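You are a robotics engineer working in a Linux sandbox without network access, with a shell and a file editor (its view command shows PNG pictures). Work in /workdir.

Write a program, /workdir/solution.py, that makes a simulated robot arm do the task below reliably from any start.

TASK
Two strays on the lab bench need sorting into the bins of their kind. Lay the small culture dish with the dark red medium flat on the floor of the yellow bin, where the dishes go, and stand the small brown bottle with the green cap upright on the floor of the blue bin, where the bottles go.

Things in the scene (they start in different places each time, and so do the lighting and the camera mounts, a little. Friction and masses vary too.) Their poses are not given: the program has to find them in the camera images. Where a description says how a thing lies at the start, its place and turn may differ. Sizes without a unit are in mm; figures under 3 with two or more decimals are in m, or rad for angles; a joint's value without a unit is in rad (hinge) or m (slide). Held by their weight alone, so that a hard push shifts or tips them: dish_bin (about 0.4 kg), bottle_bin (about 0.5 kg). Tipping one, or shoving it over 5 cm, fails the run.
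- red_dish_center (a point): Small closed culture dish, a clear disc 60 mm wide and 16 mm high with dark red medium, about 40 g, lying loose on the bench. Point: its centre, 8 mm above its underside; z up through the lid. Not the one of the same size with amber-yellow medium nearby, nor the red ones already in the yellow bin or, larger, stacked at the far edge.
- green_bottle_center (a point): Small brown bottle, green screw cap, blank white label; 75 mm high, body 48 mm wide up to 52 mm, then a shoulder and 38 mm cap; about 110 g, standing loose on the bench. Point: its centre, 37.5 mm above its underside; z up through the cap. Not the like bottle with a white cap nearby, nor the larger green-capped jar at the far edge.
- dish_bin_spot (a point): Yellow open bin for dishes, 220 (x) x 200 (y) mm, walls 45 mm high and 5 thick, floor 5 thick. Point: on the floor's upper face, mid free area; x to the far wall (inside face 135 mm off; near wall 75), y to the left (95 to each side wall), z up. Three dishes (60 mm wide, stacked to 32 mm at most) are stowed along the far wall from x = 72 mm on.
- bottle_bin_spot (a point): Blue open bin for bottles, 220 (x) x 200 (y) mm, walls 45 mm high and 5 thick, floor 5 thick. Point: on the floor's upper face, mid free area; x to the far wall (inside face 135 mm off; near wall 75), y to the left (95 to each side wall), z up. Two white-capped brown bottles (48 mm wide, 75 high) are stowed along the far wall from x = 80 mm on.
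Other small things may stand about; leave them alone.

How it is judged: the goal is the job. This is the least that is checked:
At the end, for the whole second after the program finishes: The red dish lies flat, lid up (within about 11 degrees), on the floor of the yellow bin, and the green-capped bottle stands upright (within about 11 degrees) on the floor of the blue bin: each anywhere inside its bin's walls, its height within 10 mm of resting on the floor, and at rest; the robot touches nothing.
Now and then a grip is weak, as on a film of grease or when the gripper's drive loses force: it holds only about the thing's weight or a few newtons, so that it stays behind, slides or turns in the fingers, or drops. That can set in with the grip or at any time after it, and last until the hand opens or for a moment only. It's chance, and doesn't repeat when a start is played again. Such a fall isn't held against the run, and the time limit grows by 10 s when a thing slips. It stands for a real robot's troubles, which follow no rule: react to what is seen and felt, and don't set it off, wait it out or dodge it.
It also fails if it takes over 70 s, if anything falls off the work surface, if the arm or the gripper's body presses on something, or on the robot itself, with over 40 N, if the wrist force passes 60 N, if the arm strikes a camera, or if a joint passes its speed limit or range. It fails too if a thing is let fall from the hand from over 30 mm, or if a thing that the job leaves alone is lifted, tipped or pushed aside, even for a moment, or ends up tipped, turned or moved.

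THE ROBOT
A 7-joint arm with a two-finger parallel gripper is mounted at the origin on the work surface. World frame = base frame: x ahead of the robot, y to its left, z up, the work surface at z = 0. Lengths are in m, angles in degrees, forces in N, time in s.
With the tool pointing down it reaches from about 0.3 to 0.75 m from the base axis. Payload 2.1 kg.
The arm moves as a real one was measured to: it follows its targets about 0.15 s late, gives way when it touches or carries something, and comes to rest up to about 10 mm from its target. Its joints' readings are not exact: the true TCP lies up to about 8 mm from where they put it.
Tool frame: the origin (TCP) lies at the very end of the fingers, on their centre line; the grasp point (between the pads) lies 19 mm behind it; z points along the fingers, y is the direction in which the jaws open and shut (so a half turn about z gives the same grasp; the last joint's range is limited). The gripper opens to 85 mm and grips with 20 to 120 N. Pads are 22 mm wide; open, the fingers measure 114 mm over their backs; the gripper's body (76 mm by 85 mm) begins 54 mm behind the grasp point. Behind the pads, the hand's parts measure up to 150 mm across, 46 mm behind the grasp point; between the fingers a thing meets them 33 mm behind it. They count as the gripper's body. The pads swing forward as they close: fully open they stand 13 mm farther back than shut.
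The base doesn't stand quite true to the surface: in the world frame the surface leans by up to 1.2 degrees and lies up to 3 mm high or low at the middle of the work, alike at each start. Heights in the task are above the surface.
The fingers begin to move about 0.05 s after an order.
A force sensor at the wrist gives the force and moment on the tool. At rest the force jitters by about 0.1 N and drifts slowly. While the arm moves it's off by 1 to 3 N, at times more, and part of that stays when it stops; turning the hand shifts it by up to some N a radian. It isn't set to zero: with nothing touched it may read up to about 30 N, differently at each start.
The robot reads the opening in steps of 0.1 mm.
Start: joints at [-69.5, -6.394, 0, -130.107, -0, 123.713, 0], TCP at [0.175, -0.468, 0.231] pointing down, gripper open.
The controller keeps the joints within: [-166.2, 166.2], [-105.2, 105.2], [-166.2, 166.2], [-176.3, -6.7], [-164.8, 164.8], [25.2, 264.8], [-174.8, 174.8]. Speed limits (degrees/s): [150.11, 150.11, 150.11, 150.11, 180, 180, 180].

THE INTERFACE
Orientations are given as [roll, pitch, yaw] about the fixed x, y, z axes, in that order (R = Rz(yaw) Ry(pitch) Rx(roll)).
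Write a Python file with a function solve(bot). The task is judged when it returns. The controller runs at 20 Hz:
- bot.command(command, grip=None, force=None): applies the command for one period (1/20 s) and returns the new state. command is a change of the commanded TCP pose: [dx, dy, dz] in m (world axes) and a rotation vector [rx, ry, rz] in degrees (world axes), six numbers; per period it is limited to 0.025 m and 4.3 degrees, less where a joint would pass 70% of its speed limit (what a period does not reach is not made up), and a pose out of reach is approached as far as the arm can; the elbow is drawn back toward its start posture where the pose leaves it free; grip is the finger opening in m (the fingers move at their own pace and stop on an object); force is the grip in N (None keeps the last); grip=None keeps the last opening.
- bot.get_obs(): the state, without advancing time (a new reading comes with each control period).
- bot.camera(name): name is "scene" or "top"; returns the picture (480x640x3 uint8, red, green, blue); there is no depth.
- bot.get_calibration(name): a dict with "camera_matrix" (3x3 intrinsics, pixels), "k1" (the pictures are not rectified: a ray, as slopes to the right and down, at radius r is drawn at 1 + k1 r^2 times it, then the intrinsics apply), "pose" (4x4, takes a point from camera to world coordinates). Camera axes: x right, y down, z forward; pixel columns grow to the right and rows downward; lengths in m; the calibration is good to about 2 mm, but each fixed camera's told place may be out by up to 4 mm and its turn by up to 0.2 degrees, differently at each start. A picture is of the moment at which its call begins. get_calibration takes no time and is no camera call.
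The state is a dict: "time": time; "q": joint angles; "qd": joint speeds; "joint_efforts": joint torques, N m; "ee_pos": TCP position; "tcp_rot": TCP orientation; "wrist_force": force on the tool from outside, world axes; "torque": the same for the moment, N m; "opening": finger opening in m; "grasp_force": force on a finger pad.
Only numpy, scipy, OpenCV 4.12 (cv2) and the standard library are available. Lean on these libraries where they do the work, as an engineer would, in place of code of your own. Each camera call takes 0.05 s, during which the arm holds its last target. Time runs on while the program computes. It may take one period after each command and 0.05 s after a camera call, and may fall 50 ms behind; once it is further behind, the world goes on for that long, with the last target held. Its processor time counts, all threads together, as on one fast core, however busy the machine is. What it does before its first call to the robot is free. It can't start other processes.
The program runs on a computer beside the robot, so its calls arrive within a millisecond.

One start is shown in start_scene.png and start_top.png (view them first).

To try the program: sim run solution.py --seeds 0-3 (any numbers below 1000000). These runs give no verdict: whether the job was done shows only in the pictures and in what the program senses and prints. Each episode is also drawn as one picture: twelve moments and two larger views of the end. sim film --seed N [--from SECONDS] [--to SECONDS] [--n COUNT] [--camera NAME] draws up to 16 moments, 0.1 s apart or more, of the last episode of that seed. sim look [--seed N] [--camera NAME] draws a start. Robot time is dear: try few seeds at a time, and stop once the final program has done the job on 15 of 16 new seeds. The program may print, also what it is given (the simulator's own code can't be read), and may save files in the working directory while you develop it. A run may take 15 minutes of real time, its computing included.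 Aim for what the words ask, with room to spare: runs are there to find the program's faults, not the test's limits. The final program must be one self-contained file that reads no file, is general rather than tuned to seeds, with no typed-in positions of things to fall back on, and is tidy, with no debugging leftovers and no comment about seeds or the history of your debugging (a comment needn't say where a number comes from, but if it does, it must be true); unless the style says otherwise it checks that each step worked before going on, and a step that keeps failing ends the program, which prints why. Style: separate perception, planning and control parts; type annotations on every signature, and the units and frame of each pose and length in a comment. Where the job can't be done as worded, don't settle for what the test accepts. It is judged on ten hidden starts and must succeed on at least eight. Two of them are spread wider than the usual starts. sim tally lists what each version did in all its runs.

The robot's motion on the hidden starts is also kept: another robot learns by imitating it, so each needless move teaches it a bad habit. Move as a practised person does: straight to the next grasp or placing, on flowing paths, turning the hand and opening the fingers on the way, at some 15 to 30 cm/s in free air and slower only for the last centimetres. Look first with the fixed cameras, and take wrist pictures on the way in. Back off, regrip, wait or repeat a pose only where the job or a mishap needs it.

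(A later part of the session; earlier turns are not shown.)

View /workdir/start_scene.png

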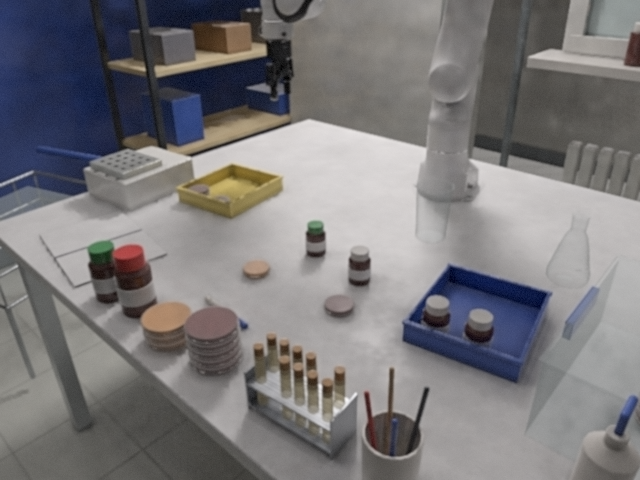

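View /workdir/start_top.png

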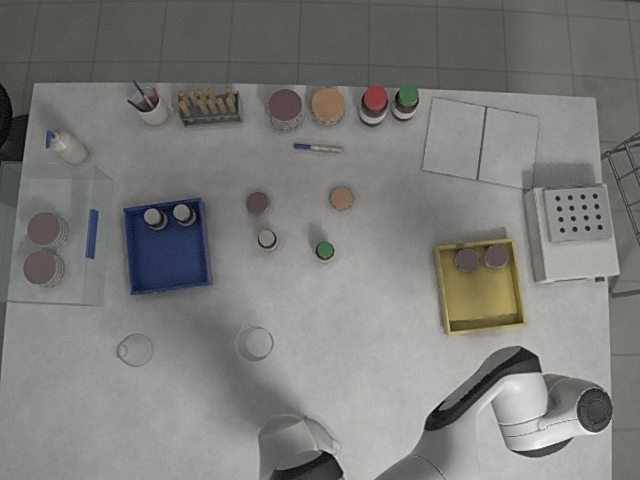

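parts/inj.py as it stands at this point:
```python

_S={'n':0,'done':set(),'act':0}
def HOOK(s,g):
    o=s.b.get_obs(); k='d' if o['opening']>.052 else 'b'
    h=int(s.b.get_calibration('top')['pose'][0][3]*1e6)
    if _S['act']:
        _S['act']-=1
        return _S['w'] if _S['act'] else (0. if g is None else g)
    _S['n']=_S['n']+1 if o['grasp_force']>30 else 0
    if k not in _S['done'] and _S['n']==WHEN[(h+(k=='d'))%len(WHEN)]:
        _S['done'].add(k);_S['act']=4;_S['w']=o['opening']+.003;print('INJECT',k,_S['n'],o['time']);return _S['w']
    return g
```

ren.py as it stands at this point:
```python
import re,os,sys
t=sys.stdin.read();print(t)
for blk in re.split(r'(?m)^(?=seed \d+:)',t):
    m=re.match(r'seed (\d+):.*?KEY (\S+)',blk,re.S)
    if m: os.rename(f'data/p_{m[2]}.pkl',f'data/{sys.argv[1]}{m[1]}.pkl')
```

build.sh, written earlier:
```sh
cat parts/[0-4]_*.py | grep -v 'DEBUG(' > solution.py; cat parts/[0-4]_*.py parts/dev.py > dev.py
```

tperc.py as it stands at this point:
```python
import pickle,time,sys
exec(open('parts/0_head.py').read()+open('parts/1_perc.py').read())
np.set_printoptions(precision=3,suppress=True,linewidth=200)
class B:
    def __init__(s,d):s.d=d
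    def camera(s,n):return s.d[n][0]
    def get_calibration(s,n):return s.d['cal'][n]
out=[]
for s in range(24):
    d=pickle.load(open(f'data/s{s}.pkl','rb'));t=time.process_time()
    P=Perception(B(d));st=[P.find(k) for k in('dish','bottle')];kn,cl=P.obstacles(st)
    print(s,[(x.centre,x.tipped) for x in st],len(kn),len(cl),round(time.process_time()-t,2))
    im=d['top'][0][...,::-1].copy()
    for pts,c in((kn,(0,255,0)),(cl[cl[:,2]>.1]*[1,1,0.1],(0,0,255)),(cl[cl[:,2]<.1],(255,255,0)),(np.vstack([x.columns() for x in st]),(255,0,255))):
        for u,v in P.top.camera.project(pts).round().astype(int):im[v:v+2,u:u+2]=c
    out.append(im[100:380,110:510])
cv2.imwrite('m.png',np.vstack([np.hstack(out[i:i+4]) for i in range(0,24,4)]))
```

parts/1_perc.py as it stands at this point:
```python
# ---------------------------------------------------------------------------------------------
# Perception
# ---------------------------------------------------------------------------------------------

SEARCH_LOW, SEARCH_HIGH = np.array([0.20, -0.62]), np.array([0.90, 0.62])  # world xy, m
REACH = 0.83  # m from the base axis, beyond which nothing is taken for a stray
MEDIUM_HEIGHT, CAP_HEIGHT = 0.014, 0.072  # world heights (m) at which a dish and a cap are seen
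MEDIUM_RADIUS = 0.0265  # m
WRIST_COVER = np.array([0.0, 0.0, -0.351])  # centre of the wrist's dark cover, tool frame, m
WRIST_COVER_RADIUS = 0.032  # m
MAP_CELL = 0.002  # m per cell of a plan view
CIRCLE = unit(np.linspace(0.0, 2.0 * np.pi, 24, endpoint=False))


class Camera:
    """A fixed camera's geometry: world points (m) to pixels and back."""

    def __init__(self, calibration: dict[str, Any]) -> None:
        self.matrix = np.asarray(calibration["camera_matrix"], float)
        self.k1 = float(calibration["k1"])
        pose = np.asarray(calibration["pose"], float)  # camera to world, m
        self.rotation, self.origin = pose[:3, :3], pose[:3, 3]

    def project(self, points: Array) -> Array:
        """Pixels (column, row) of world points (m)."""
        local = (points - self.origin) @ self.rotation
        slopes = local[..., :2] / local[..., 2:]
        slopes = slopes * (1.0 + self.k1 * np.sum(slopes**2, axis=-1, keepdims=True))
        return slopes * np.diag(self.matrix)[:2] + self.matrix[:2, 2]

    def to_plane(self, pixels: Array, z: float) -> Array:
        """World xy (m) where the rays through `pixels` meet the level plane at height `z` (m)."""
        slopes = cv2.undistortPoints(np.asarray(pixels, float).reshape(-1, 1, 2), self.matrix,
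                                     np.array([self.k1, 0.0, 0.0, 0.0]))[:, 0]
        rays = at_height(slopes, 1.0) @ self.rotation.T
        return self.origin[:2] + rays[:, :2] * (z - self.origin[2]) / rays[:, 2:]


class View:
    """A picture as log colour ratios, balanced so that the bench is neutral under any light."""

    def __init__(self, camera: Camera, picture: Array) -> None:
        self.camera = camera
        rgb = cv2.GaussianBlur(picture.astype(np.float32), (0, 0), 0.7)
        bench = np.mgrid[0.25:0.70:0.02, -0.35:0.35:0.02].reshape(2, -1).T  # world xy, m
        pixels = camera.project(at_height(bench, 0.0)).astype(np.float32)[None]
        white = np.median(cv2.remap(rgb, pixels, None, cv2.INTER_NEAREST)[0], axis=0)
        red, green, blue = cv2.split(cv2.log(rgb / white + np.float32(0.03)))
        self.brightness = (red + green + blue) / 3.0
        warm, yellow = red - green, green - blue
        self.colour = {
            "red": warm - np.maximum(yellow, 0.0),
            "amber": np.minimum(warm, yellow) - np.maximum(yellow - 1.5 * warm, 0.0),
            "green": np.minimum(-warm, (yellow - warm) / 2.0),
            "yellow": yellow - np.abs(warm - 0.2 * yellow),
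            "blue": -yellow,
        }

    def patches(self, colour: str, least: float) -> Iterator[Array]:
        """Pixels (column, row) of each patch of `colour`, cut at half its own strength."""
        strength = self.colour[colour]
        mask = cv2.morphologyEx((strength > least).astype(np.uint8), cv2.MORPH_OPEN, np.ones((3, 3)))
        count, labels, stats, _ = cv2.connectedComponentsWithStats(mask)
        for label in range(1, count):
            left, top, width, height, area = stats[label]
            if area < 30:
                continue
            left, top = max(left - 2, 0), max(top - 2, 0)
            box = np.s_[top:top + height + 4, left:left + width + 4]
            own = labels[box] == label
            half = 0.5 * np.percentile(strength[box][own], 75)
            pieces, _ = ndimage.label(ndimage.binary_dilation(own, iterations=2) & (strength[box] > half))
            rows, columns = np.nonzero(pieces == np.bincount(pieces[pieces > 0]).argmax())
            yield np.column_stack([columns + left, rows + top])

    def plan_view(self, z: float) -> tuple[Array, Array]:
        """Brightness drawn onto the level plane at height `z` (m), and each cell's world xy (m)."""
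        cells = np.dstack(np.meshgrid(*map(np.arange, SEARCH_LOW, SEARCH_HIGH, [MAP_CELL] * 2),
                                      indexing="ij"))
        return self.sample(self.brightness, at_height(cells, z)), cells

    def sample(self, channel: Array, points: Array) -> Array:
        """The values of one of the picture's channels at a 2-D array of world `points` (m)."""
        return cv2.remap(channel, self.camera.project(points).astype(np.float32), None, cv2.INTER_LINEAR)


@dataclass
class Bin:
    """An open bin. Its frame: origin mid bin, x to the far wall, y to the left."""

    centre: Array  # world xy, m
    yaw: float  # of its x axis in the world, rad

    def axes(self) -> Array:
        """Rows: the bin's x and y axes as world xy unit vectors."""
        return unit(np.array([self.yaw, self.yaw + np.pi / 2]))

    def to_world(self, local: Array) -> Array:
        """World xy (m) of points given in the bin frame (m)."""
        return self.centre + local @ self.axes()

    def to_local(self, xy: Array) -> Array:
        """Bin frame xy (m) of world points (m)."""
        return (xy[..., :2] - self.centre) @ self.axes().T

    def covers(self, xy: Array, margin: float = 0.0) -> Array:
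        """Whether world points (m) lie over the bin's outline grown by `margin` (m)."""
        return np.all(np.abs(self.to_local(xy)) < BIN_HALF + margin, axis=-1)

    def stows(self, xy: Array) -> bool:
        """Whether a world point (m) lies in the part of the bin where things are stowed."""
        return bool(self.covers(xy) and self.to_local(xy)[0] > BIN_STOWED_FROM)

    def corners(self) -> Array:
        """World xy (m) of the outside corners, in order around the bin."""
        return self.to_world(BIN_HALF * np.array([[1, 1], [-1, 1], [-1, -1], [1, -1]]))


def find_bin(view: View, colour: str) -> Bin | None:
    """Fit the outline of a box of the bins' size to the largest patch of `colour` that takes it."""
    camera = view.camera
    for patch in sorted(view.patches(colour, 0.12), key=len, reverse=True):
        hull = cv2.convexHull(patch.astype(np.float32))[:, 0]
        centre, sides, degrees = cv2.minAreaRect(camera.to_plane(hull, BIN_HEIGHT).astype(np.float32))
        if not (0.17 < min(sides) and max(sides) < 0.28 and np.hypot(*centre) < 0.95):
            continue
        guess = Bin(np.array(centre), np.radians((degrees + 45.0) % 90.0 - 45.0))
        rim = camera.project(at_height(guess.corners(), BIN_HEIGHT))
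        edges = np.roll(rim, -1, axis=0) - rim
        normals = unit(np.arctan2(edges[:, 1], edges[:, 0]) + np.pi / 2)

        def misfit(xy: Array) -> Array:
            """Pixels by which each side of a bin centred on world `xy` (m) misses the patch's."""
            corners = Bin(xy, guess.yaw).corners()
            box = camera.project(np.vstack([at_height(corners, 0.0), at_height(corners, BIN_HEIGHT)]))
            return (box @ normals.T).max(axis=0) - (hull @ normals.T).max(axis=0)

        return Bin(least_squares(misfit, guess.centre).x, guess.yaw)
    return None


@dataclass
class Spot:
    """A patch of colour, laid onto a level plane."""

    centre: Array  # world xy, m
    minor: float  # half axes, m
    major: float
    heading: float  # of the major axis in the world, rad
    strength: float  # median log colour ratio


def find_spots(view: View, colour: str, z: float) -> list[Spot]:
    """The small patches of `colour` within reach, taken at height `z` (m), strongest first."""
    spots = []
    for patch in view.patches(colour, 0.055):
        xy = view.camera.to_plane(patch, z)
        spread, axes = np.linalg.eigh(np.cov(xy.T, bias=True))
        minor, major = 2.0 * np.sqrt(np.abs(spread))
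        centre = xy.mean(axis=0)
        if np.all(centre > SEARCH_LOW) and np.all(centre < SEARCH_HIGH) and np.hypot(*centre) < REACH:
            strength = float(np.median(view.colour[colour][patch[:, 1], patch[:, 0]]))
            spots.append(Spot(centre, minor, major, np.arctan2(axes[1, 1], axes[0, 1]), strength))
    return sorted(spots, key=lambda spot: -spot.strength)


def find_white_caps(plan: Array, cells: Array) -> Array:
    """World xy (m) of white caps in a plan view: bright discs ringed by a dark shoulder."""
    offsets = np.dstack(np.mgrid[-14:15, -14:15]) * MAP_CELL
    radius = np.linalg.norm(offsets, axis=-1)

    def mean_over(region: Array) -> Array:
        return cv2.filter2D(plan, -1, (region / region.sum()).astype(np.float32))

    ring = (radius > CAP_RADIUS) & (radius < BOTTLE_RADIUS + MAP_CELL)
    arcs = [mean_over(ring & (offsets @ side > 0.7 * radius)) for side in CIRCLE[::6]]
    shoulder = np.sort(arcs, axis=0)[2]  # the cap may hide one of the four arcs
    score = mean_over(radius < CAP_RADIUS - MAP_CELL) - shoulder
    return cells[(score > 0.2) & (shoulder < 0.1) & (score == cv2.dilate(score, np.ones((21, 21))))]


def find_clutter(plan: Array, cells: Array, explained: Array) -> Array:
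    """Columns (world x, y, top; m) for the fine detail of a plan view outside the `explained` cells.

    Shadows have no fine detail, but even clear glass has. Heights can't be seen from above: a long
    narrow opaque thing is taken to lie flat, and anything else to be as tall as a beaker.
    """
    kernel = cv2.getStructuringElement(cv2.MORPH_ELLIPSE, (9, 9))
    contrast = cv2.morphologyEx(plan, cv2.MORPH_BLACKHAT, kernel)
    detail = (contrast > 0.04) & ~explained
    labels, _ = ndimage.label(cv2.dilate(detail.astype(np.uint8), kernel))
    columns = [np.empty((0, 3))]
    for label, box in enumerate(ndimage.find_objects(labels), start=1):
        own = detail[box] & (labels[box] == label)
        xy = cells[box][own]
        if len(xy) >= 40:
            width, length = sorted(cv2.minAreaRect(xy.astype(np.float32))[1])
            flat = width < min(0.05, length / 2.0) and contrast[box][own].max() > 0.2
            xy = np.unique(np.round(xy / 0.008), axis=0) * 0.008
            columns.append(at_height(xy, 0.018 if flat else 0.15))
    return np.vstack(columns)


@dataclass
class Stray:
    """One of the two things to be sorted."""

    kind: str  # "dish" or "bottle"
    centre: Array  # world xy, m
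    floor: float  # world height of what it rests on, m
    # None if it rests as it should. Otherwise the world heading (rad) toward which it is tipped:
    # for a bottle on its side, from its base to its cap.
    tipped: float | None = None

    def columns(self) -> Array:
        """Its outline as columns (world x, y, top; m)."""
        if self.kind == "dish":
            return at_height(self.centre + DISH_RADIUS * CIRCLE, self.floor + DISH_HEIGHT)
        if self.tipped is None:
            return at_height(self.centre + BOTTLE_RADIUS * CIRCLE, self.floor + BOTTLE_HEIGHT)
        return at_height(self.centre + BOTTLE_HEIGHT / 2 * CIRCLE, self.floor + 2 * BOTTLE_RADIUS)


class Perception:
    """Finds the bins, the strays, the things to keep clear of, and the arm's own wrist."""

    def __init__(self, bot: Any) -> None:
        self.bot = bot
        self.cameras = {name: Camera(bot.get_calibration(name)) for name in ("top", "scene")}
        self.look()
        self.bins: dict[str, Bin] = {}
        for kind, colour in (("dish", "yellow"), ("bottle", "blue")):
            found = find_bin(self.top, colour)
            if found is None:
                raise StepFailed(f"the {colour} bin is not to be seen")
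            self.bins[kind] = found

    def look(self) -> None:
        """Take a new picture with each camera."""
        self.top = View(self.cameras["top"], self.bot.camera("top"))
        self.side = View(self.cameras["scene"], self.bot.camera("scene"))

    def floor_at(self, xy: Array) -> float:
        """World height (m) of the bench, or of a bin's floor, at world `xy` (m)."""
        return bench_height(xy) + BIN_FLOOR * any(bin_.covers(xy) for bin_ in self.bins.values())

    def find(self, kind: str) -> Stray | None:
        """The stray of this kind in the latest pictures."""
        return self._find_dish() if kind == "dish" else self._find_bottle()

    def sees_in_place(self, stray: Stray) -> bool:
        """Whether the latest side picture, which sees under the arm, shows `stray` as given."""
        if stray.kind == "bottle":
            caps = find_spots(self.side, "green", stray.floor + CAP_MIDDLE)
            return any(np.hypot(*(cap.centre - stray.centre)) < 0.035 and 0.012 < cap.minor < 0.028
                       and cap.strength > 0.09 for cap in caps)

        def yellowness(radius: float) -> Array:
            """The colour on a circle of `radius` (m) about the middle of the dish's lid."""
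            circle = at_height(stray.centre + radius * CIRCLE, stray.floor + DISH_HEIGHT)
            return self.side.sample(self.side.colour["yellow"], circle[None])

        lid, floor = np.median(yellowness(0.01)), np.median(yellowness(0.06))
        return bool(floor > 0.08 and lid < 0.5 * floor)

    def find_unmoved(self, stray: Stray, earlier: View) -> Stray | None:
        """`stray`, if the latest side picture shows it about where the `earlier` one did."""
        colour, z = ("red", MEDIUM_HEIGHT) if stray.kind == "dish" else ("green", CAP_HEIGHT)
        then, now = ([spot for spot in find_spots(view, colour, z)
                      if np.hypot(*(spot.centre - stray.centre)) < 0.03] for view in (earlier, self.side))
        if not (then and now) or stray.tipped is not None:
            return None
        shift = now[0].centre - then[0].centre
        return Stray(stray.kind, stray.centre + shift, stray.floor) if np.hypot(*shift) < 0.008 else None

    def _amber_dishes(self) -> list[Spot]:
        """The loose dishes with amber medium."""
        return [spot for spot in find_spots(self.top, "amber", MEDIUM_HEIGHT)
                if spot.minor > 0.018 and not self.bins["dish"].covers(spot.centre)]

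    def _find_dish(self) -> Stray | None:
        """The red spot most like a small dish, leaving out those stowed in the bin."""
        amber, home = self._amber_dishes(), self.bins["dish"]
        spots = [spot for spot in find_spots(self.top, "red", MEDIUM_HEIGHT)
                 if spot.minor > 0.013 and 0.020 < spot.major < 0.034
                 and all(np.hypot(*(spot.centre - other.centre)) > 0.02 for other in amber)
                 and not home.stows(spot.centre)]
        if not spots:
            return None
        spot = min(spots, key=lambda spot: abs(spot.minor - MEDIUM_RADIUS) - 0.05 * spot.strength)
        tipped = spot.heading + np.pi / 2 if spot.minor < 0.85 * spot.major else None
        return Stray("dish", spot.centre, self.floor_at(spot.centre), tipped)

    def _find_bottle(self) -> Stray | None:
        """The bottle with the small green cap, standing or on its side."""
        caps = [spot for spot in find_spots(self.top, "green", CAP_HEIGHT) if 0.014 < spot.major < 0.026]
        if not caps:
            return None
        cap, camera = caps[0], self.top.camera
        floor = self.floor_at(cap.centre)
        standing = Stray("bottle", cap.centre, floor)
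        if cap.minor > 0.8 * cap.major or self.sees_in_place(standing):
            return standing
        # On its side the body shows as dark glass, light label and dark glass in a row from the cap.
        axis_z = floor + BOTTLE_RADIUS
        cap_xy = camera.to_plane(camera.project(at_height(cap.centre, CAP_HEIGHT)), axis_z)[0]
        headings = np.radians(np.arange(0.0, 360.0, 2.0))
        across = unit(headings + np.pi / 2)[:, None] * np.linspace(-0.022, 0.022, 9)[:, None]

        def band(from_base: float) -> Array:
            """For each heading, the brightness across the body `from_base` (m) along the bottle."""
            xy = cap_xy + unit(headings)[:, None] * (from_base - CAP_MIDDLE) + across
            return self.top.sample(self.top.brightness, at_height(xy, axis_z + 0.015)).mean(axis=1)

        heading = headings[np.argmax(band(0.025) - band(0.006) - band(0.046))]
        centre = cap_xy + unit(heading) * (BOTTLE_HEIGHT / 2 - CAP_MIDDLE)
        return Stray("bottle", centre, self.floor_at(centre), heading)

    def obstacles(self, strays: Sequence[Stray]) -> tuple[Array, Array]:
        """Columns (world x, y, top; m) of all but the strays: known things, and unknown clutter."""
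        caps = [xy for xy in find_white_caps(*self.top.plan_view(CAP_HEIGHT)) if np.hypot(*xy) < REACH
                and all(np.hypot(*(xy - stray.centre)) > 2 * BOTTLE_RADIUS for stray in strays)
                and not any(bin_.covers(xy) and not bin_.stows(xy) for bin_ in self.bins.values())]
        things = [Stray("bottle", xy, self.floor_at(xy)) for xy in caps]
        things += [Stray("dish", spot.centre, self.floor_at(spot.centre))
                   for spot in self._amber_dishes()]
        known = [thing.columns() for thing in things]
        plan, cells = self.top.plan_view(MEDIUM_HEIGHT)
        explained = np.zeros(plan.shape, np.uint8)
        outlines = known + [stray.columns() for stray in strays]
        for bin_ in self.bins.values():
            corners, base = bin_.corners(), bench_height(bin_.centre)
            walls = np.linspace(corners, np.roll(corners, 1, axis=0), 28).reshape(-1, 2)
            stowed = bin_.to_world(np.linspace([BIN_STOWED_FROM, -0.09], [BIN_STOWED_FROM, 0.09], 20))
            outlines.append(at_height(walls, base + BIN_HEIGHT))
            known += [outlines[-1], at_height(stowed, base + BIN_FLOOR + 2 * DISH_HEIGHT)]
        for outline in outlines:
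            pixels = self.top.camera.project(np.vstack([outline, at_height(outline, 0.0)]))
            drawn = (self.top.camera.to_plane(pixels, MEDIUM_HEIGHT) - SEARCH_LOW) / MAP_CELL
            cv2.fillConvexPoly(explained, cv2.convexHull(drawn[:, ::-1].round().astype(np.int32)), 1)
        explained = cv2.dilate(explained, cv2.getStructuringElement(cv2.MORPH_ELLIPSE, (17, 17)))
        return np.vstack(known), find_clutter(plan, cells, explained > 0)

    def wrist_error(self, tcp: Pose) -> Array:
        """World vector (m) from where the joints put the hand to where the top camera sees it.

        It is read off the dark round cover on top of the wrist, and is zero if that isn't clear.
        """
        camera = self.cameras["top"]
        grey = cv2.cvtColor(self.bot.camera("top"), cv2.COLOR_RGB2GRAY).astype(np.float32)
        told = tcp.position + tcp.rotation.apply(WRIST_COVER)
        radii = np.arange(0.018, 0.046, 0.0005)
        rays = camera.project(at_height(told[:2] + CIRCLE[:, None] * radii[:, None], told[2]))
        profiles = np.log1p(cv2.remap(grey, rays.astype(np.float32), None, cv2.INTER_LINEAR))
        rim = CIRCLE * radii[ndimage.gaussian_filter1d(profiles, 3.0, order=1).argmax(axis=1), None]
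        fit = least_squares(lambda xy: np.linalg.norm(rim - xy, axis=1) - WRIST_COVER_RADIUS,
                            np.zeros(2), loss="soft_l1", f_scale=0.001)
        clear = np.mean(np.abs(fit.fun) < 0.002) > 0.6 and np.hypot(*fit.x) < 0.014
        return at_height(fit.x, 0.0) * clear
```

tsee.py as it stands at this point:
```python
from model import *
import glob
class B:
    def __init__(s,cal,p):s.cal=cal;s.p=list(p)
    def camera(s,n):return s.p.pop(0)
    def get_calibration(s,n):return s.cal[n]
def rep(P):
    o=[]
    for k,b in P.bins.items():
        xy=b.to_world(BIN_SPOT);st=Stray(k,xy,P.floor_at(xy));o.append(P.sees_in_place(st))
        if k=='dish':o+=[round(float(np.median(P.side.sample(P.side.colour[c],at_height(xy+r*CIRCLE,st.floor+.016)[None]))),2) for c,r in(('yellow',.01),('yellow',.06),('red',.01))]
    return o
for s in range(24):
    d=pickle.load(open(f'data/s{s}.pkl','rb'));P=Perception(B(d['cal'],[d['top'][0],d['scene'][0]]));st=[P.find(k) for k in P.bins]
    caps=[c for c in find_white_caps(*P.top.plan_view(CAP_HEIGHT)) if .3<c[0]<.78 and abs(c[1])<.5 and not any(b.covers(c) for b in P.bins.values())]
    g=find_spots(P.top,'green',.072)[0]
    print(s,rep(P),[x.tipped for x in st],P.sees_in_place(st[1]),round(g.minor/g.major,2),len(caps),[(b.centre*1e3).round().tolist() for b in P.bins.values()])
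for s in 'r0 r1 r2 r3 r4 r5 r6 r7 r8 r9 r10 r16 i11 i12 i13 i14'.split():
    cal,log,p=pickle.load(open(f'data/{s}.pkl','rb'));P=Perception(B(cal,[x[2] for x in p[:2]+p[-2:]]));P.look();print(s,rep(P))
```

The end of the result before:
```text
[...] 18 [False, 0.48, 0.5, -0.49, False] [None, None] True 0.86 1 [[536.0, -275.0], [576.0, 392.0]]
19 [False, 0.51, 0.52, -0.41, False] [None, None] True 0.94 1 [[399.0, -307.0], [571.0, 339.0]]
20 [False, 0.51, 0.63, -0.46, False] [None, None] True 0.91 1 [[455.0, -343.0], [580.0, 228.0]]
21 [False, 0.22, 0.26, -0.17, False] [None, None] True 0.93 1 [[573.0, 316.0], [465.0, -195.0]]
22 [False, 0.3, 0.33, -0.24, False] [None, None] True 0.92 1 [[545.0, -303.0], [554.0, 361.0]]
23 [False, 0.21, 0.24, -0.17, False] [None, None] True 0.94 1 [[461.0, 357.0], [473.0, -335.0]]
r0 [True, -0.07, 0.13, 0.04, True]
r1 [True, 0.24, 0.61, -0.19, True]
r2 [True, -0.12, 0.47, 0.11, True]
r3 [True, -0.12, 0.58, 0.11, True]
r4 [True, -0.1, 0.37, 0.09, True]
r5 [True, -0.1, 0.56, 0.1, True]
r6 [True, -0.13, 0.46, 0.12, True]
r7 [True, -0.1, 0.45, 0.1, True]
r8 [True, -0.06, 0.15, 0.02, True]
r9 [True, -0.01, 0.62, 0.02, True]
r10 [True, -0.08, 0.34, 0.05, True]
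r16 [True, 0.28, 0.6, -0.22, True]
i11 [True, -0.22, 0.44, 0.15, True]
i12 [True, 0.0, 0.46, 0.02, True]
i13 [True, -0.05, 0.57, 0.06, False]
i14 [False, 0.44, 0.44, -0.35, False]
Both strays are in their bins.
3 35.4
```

```bash
cd /workdir; python3 - <<'E'
s=open('parts/1_perc.py').read()
a=s.index("\n        def yellowness");b=s.index("    def find_unmoved")
s=s[:a]+'''        # The dish shows as a hole in the bin's yellow, even under glare.
        radii = np.array([0.008, 0.016, 0.024, 0.060])[:, None, None]  # the last is out on the floor, m
        rings = at_height(stray.centre + radii * CIRCLE, stray.floor + DISH_HEIGHT)
        yellow = self.side.sample(self.side.colour["yellow"], rings)
        return bool(np.percentile(yellow[:-1], 20) < 0.3 * np.median(yellow[-1]) - 0.04)

'''+s[b:]
s=s.replace("cap.minor > 0.8 *","cap.minor > 0.76 *")
open('parts/1_perc.py','w').write(s)
s=open('tsee.py').read()
a=s.index("        if k=='dish'");b=s.index("    return o")
s=s[:a]+'''        if k=='dish':
            y=P.side.sample(P.side.colour['yellow'],at_height(xy+np.array([.008,.016,.024,.06])[:,None,None]*CIRCLE,st.floor+.016));o.append(round(float(np.percentile(y[:-1],20)-.3*np.median(y[-1])+.04),2))
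'''+s[b:]
open('tsee.py','w').write(s)
E
sh build.sh; python3 tsee.py | cut -d']' -f1 | paste -sd' '
(cat dev.py parts/inj.py; echo 'WHEN=[4,18,25,11]') > inj.py; sim run inj.py --seeds 13-15,17 | python3 ren.py i | cut -c1-200 | grep -v 'TOUCH\|err \|KEY'
```

```text
0 [False, 0.06, False 1 [False, 0.4, False 2 [False, 0.32, False 3 [False, 0.36, False 4 [False, 0.23, False 5 [False, 0.42, False 6 [False, 0.33, False 7 [False, 0.32, False 8 [False, 0.09, False 9 [False, 0.47, False 10 [False, 0.22, False 11 [False, 0.29, False 12 [False, 0.35, False 13 [False, 0.43, False 14 [False, 0.34, False 15 [False, 0.36, False 16 [False, 0.38, False 17 [False, 0.19, False 18 [False, 0.36, False 19 [False, 0.39, False 20 [False, 0.35, False 21 [False, 0.16, False 22 [False, 0.24, False 23 [False, 0.16, False r0 [True, -0.07, True r1 [True, -0.09, True r2 [True, -0.22, True r3 [True, -0.29, True r4 [True, -0.17, True r5 [True, -0.25, True r6 [True, -0.23, True r7 [True, -0.21, True r8 [True, -0.07, True r9 [True, -0.19, True r10 [True, -0.15, True r16 [True, -0.05, True i11 [True, -0.31, True i12 [True, -0.19, True i13 [True, -0.22, False i14 [False, 0.33, False
seed 13: ran (34.0 s, 0.2 s of it while the program computed)
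  peaks (forces smoothed over 0.04 s; joint_speed as a share of its limit): {'wrist_N': 27.55, 'joint_speed': 0.31}
  printed:
    PLAN 0.2083 Stray(kind='dish', centre=array([ 0.4467, -0.0325]), floor=0.004549483318988527, tipped=None) [180.   0.  20.] [180.   0.  20.] 0.0227 0.0248
    GRIP dish miss [ 2.5  2.8 -1.2] 0.0585 42.9472
    INJECT d 18 4.9
    SLIP 5.2 0.0557 0.0 [   3.5 -119.1  108.3]
    The dish: it slipped out of the fingers.
    at 5.65 [ 446.2 -152.9  104.5]
    LOOK 8.05 Stray(kind='dish', centre=array([ 0.4157, -0.129 ]), floor=0.0038709997435304212, tipped=None)
    LOOK 8.35 Stray(kind='dish', centre=array([ 0.4158, -0.1289]), floor=0.0038716184885810917, tipped=None)
    PLAN 8.35 Stray(kind='dish', centre=array([ 0.4158, -0.1289]), floor=0.0038716184885810917, tipped=None) [-180.    0.  -30.] [-180.    0.  -30.] 0.0688 0.024
    GRIP dish miss [ 2.3 -2.3 -1.2] 0.0585 42.8105
    SLIP 12.1 0.0596 10.4909 [ 0.   0.  22.7]
    PLACE 0.4159 -0.1306 -0.0013 True
    The dish: it began to slip and was put back.
    at 13.75 [ 417.2 -131.4   -0.8]
    PLAN 14.55 Stray(kind='dish', centre=array([ 0.4164, -0.1279]), floor=0.0038716184885810917, tipped=None) [-180.    0.  -30.] [-180.    0.  -30.] 0.0676 0.024
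    GRIP dish miss [ 2.2 -2.2 -0.7] 0.0585 42.8094
    PLACE 0.4578 -0.3881 -0.001 True
    PLAN 19.25 Stray(kind='bottle', centre=array([ 0.5274, -0.0008]), floor=0.004561147512516887, tipped=None) [-180.    0.  -30.] [-180.    0.  -30.] 0.0684 0.0419
    GRIP bottle miss [-1.6  0.1  0. ] 0.0464 41.0829
    INJECT b 4 22.6
    SLIP 22.9 0.0448 41.2655 [ 0.   0.  22.2]
    PLACE 0.5161 -0.0032 0.0128 True
    The bottle: it began to slip and was put back.
    at 23.6 [520.   -3.4  51.6]
    PLAN 24.2 Stray(kind='bottle', centre=array([0.5213, 0.0004]), floor=0.004561147512516887, tipped=None) [-180.    0.  -30.] [-180.    0.  -30.] 0.0715 0.0419
    GRIP bottle miss [-0.   0.6  0.7] 0.0463 41.8466
    SLIP 26.3 0.0463 2.2084 [ 0.   0.  22.2]
    PLACE 0.5128 -0.0002 0.0203 True
    The bottle: it began to slip and was put back.
    at 26.95 [512.   -0.9  57.1]
    PLAN 27.5 Stray(kind='bottle', centre=array([0.5217, 0.0004]), floor=0.004561147512516887, tipped=None) [-180.    0.  -30.] [-180.    0.  -30.] 0.0711 0.0419
    GRIP bottle miss [ 0.3 -0.   0.7] 0.0463 41.8119
    PLACE 0.5695 0.3461 0.0013 True
    Both strays are in their bins.
seed 14: ran (39.9 s, 0.2 s of it while the program computed)
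  peaks (forces smoothed over 0.04 s; joint_speed as a share of its limit): {'wrist_N': 29.43, 'joint_speed': 0.61}
  printed:
    PLAN 0.2 Stray(kind='bottle', centre=array([0.7027, 0.1358]), floor=0.005128334491756599, tipped=None) [-180.    0.  -70.] [-180.    0.  -25.] 0.1127 0.0327
    GRIP bottle miss [ 4.5 -0.7 -2.7] 0.0464 42.4619
    INJECT b 11 5.15
    SLIP 5.45 0.0435 0.0 [-11.2  17.6 105.7]
    The bottle: it slipped out of the fingers.
    at 5.8 [691.5 150.4 143.2]
    LOOK 8.3 Stray(kind='bottle', centre=array([0.6446, 0.2238]), floor=0.006006231779286916, tipped=np.float64(1.6755160819145565))
    LOOK 8.6 Stray(kind='bottle', centre=array([0.6441, 0.2237]), floor=0.00600728871712136, tipped=np.float64(1.6755160819145565))
    PLAN 8.6 Stray(kind='bottle', centre=array([0.6441, 0.2237]), floor=0.00600728871712136, tipped=np.float64(1.6755160819145565)) [-180.    0.  -84.] [-180.     0.     6.1] 0.0317 0.0321
    GRIP bottle miss [ 2.2 -1.1 -1.2] 0.0467 40.9935
    PLACE 0.5582 0.3634 -0.0008 True
    The bottle: it still lies on its side.
    at 15.3 [558.7 365.2  23.9]
    LOOK 18.45 Stray(kind='bottle', centre=array([0.558 , 0.3649]), floor=0.012394883016769939, tipped=np.float64(3.2114058236695664))
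    LOOK 18.75 Stray(kind='bottle', centre=array([0.5581, 0.3647]), floor=0.01239359200392912, tipped=np.float64(3.2114058236695664))
    PLAN 18.75 Stray(kind='bottle', centre=array([0.5581, 0.3647]), floor=0.01239359200392912, tipped=np.float64(3.2114058236695664)) [-180.  -35.    4.] [180.  55. -86.] 0.016 0.0046
    GRIP bottle miss [-2.2  1.3 -2.7] 0.0469 41.038
    PLACE 0.5557 0.3757 0.0046 True
    PLAN 26.1 Stray(kind='dish', centre=array([0.3881, 0.1656]), floor=0.006310776073265023, tipped=None) [-180.    0.  -90.] [ 180.    0. -150.] 0.0762 0.0235
    GRIP dish miss [ 0.2  1.1 -0.4] 0.0585 43.0796
    INJECT d 4 29.75
    SLIP 30.05 0.0576 43.0697 [ 0.   0.  22.7]
    PLACE 0.3878 0.1646 0.0102 True
    The dish: it began to slip and was put back.
    at 31.15 [389.4 165.2  14.1]
    PLAN 31.9 Stray(kind='dish', centre=array([0.3847, 0.1687]), floor=0.006310776073265023, tipped=None) [-180.    0.  -90.] [ 180.    0. -150.] 0.0745 0.0235
    GRIP dish miss [ 1.3  2.5 -0.1] 0.0585 42.9014
    PLACE 0.4339 -0.4032 -0.0005 True
    Both strays are in their bins.
seed 15: ran (9.27 s, 0.23 s of it while the program computed)
  peaks (forces smoothed over 0.04 s; joint_speed as a share of its limit): {'wrist_N': 5.73, 'joint_speed': 0.35}
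  printed:
    PLAN 0.2 Stray(kind='bottle', centre=array([ 0.5783, -0.1054]), floor=0.0035721900707029273, tipped=None) [-180.    0.  -70.] [-180.    0.  -40.] 0.1088 0.0294
    GRIP bottle miss [ 1.6 -2.4 -0.7] 0.0463 41.3859
    INJECT b 18 4.625
    SLIP 4.925 0.0434 0.0 [ -33.5 -138.3   72.9]
    The bottle: it slipped out of the fingers.
    at 5.275 [ 543.9 -240.8  108.3]
    LOOK 7.575 Stray(kind='bottle', centre=array([ 0.4756, -0.2466]), floor=0.0027502988134241713, tipped=np.float64(2.9321531433504737))
    LOOK 7.875 Stray(kind='bottle', centre=array([ 0.4755, -0.2465]), floor=0.002751720794650924, tipped=np.float64(2.9321531433504737))
    Stopped: the bottle lies where the arm can't take it.
seed 17: ran (25.85 s, 0.25 s of it while the program computed)
  peaks (forces smoothed over 0.04 s; joint_speed as a share of its limit): {'wrist_N': 24.96, 'joint_speed': 0.32}
  printed:
    PLAN 0.2583 Stray(kind='dish', centre=array([0.4774, 0.0781]), floor=0.0053426006998322445, tipped=None) [-180.    0.  -70.] [-180.    0.  -25.] 0.0363 0.0237
    GRIP dish miss [ 2.3  1.6 -2. ] 0.0585 42.8092
    INJECT d 18 5.1
    SLIP 5.4 0.0557 0.0 [-31.1 129.7  80.3]
    The dish: it slipped out of the fingers.
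    at 5.85 [448.  206.8  77.6]
    LOOK 8.35 Stray(kind='dish', centre=array([0.4351, 0.0996]), floor=0.005641470757148473, tipped=None)
    LOOK 8.65 Stray(kind='dish', centre=array([0.4349, 0.0998]), floor=0.005643726100855746, tipped=None)
    PLAN 8.65 Stray(kind='dish', centre=array([0.4349, 0.0998]), floor=0.005643726100855746, tipped=None) [-180.    0.  -80.] [-180.    0.   -5.] 0.0387 0.0254
    GRIP dish miss [ 2.6  1.1 -0.6] 0.0585 42.8847
    PLACE 0.4375 0.2799 -0.0006 True
    PLAN 14.45 Stray(kind='bottle', centre=array([ 0.5775, -0.1743]), floor=0.003023387989320373, tipped=None) [180.   0. -50.] [-180.    0.  -35.] 0.0303 0.0262
    GRIP bottle miss [3.9 1.1 0.5] 0.0463 41.1204
    INJECT b 4 18.1
    SLIP 18.4 0.0434 2.7495 [ 0.   0.  22.2]
    PLACE 0.5822 -0.172 0.0204 True
    The bottle: it began to slip and was put back.
    at 18.9 [ 581.5 -171.9   56.8]
    PLAN 19.5 Stray(kind='bottle', centre=array([ 0.5735, -0.1695]), floor=0.003023387989320373, tipped=None) [180.   0. -50.] [-180.    0.  -35.] 0.026 0.0262
    GRIP bottle miss [2.2 0.3 1.3] 0.0463 41.1121
    PLACE 0.4633 -0.4467 0.0028 True
    Both strays are in their bins.
seed 13 drawn, picture: /workdir/pics/film_52_13.png
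seed 14 drawn, picture: /workdir/pics/film_52_14.png
seed 15 drawn, picture: /workdir/pics/film_52_15.png
seed 17 drawn, picture: /workdir/pics/film_52_17.png
4 run
```

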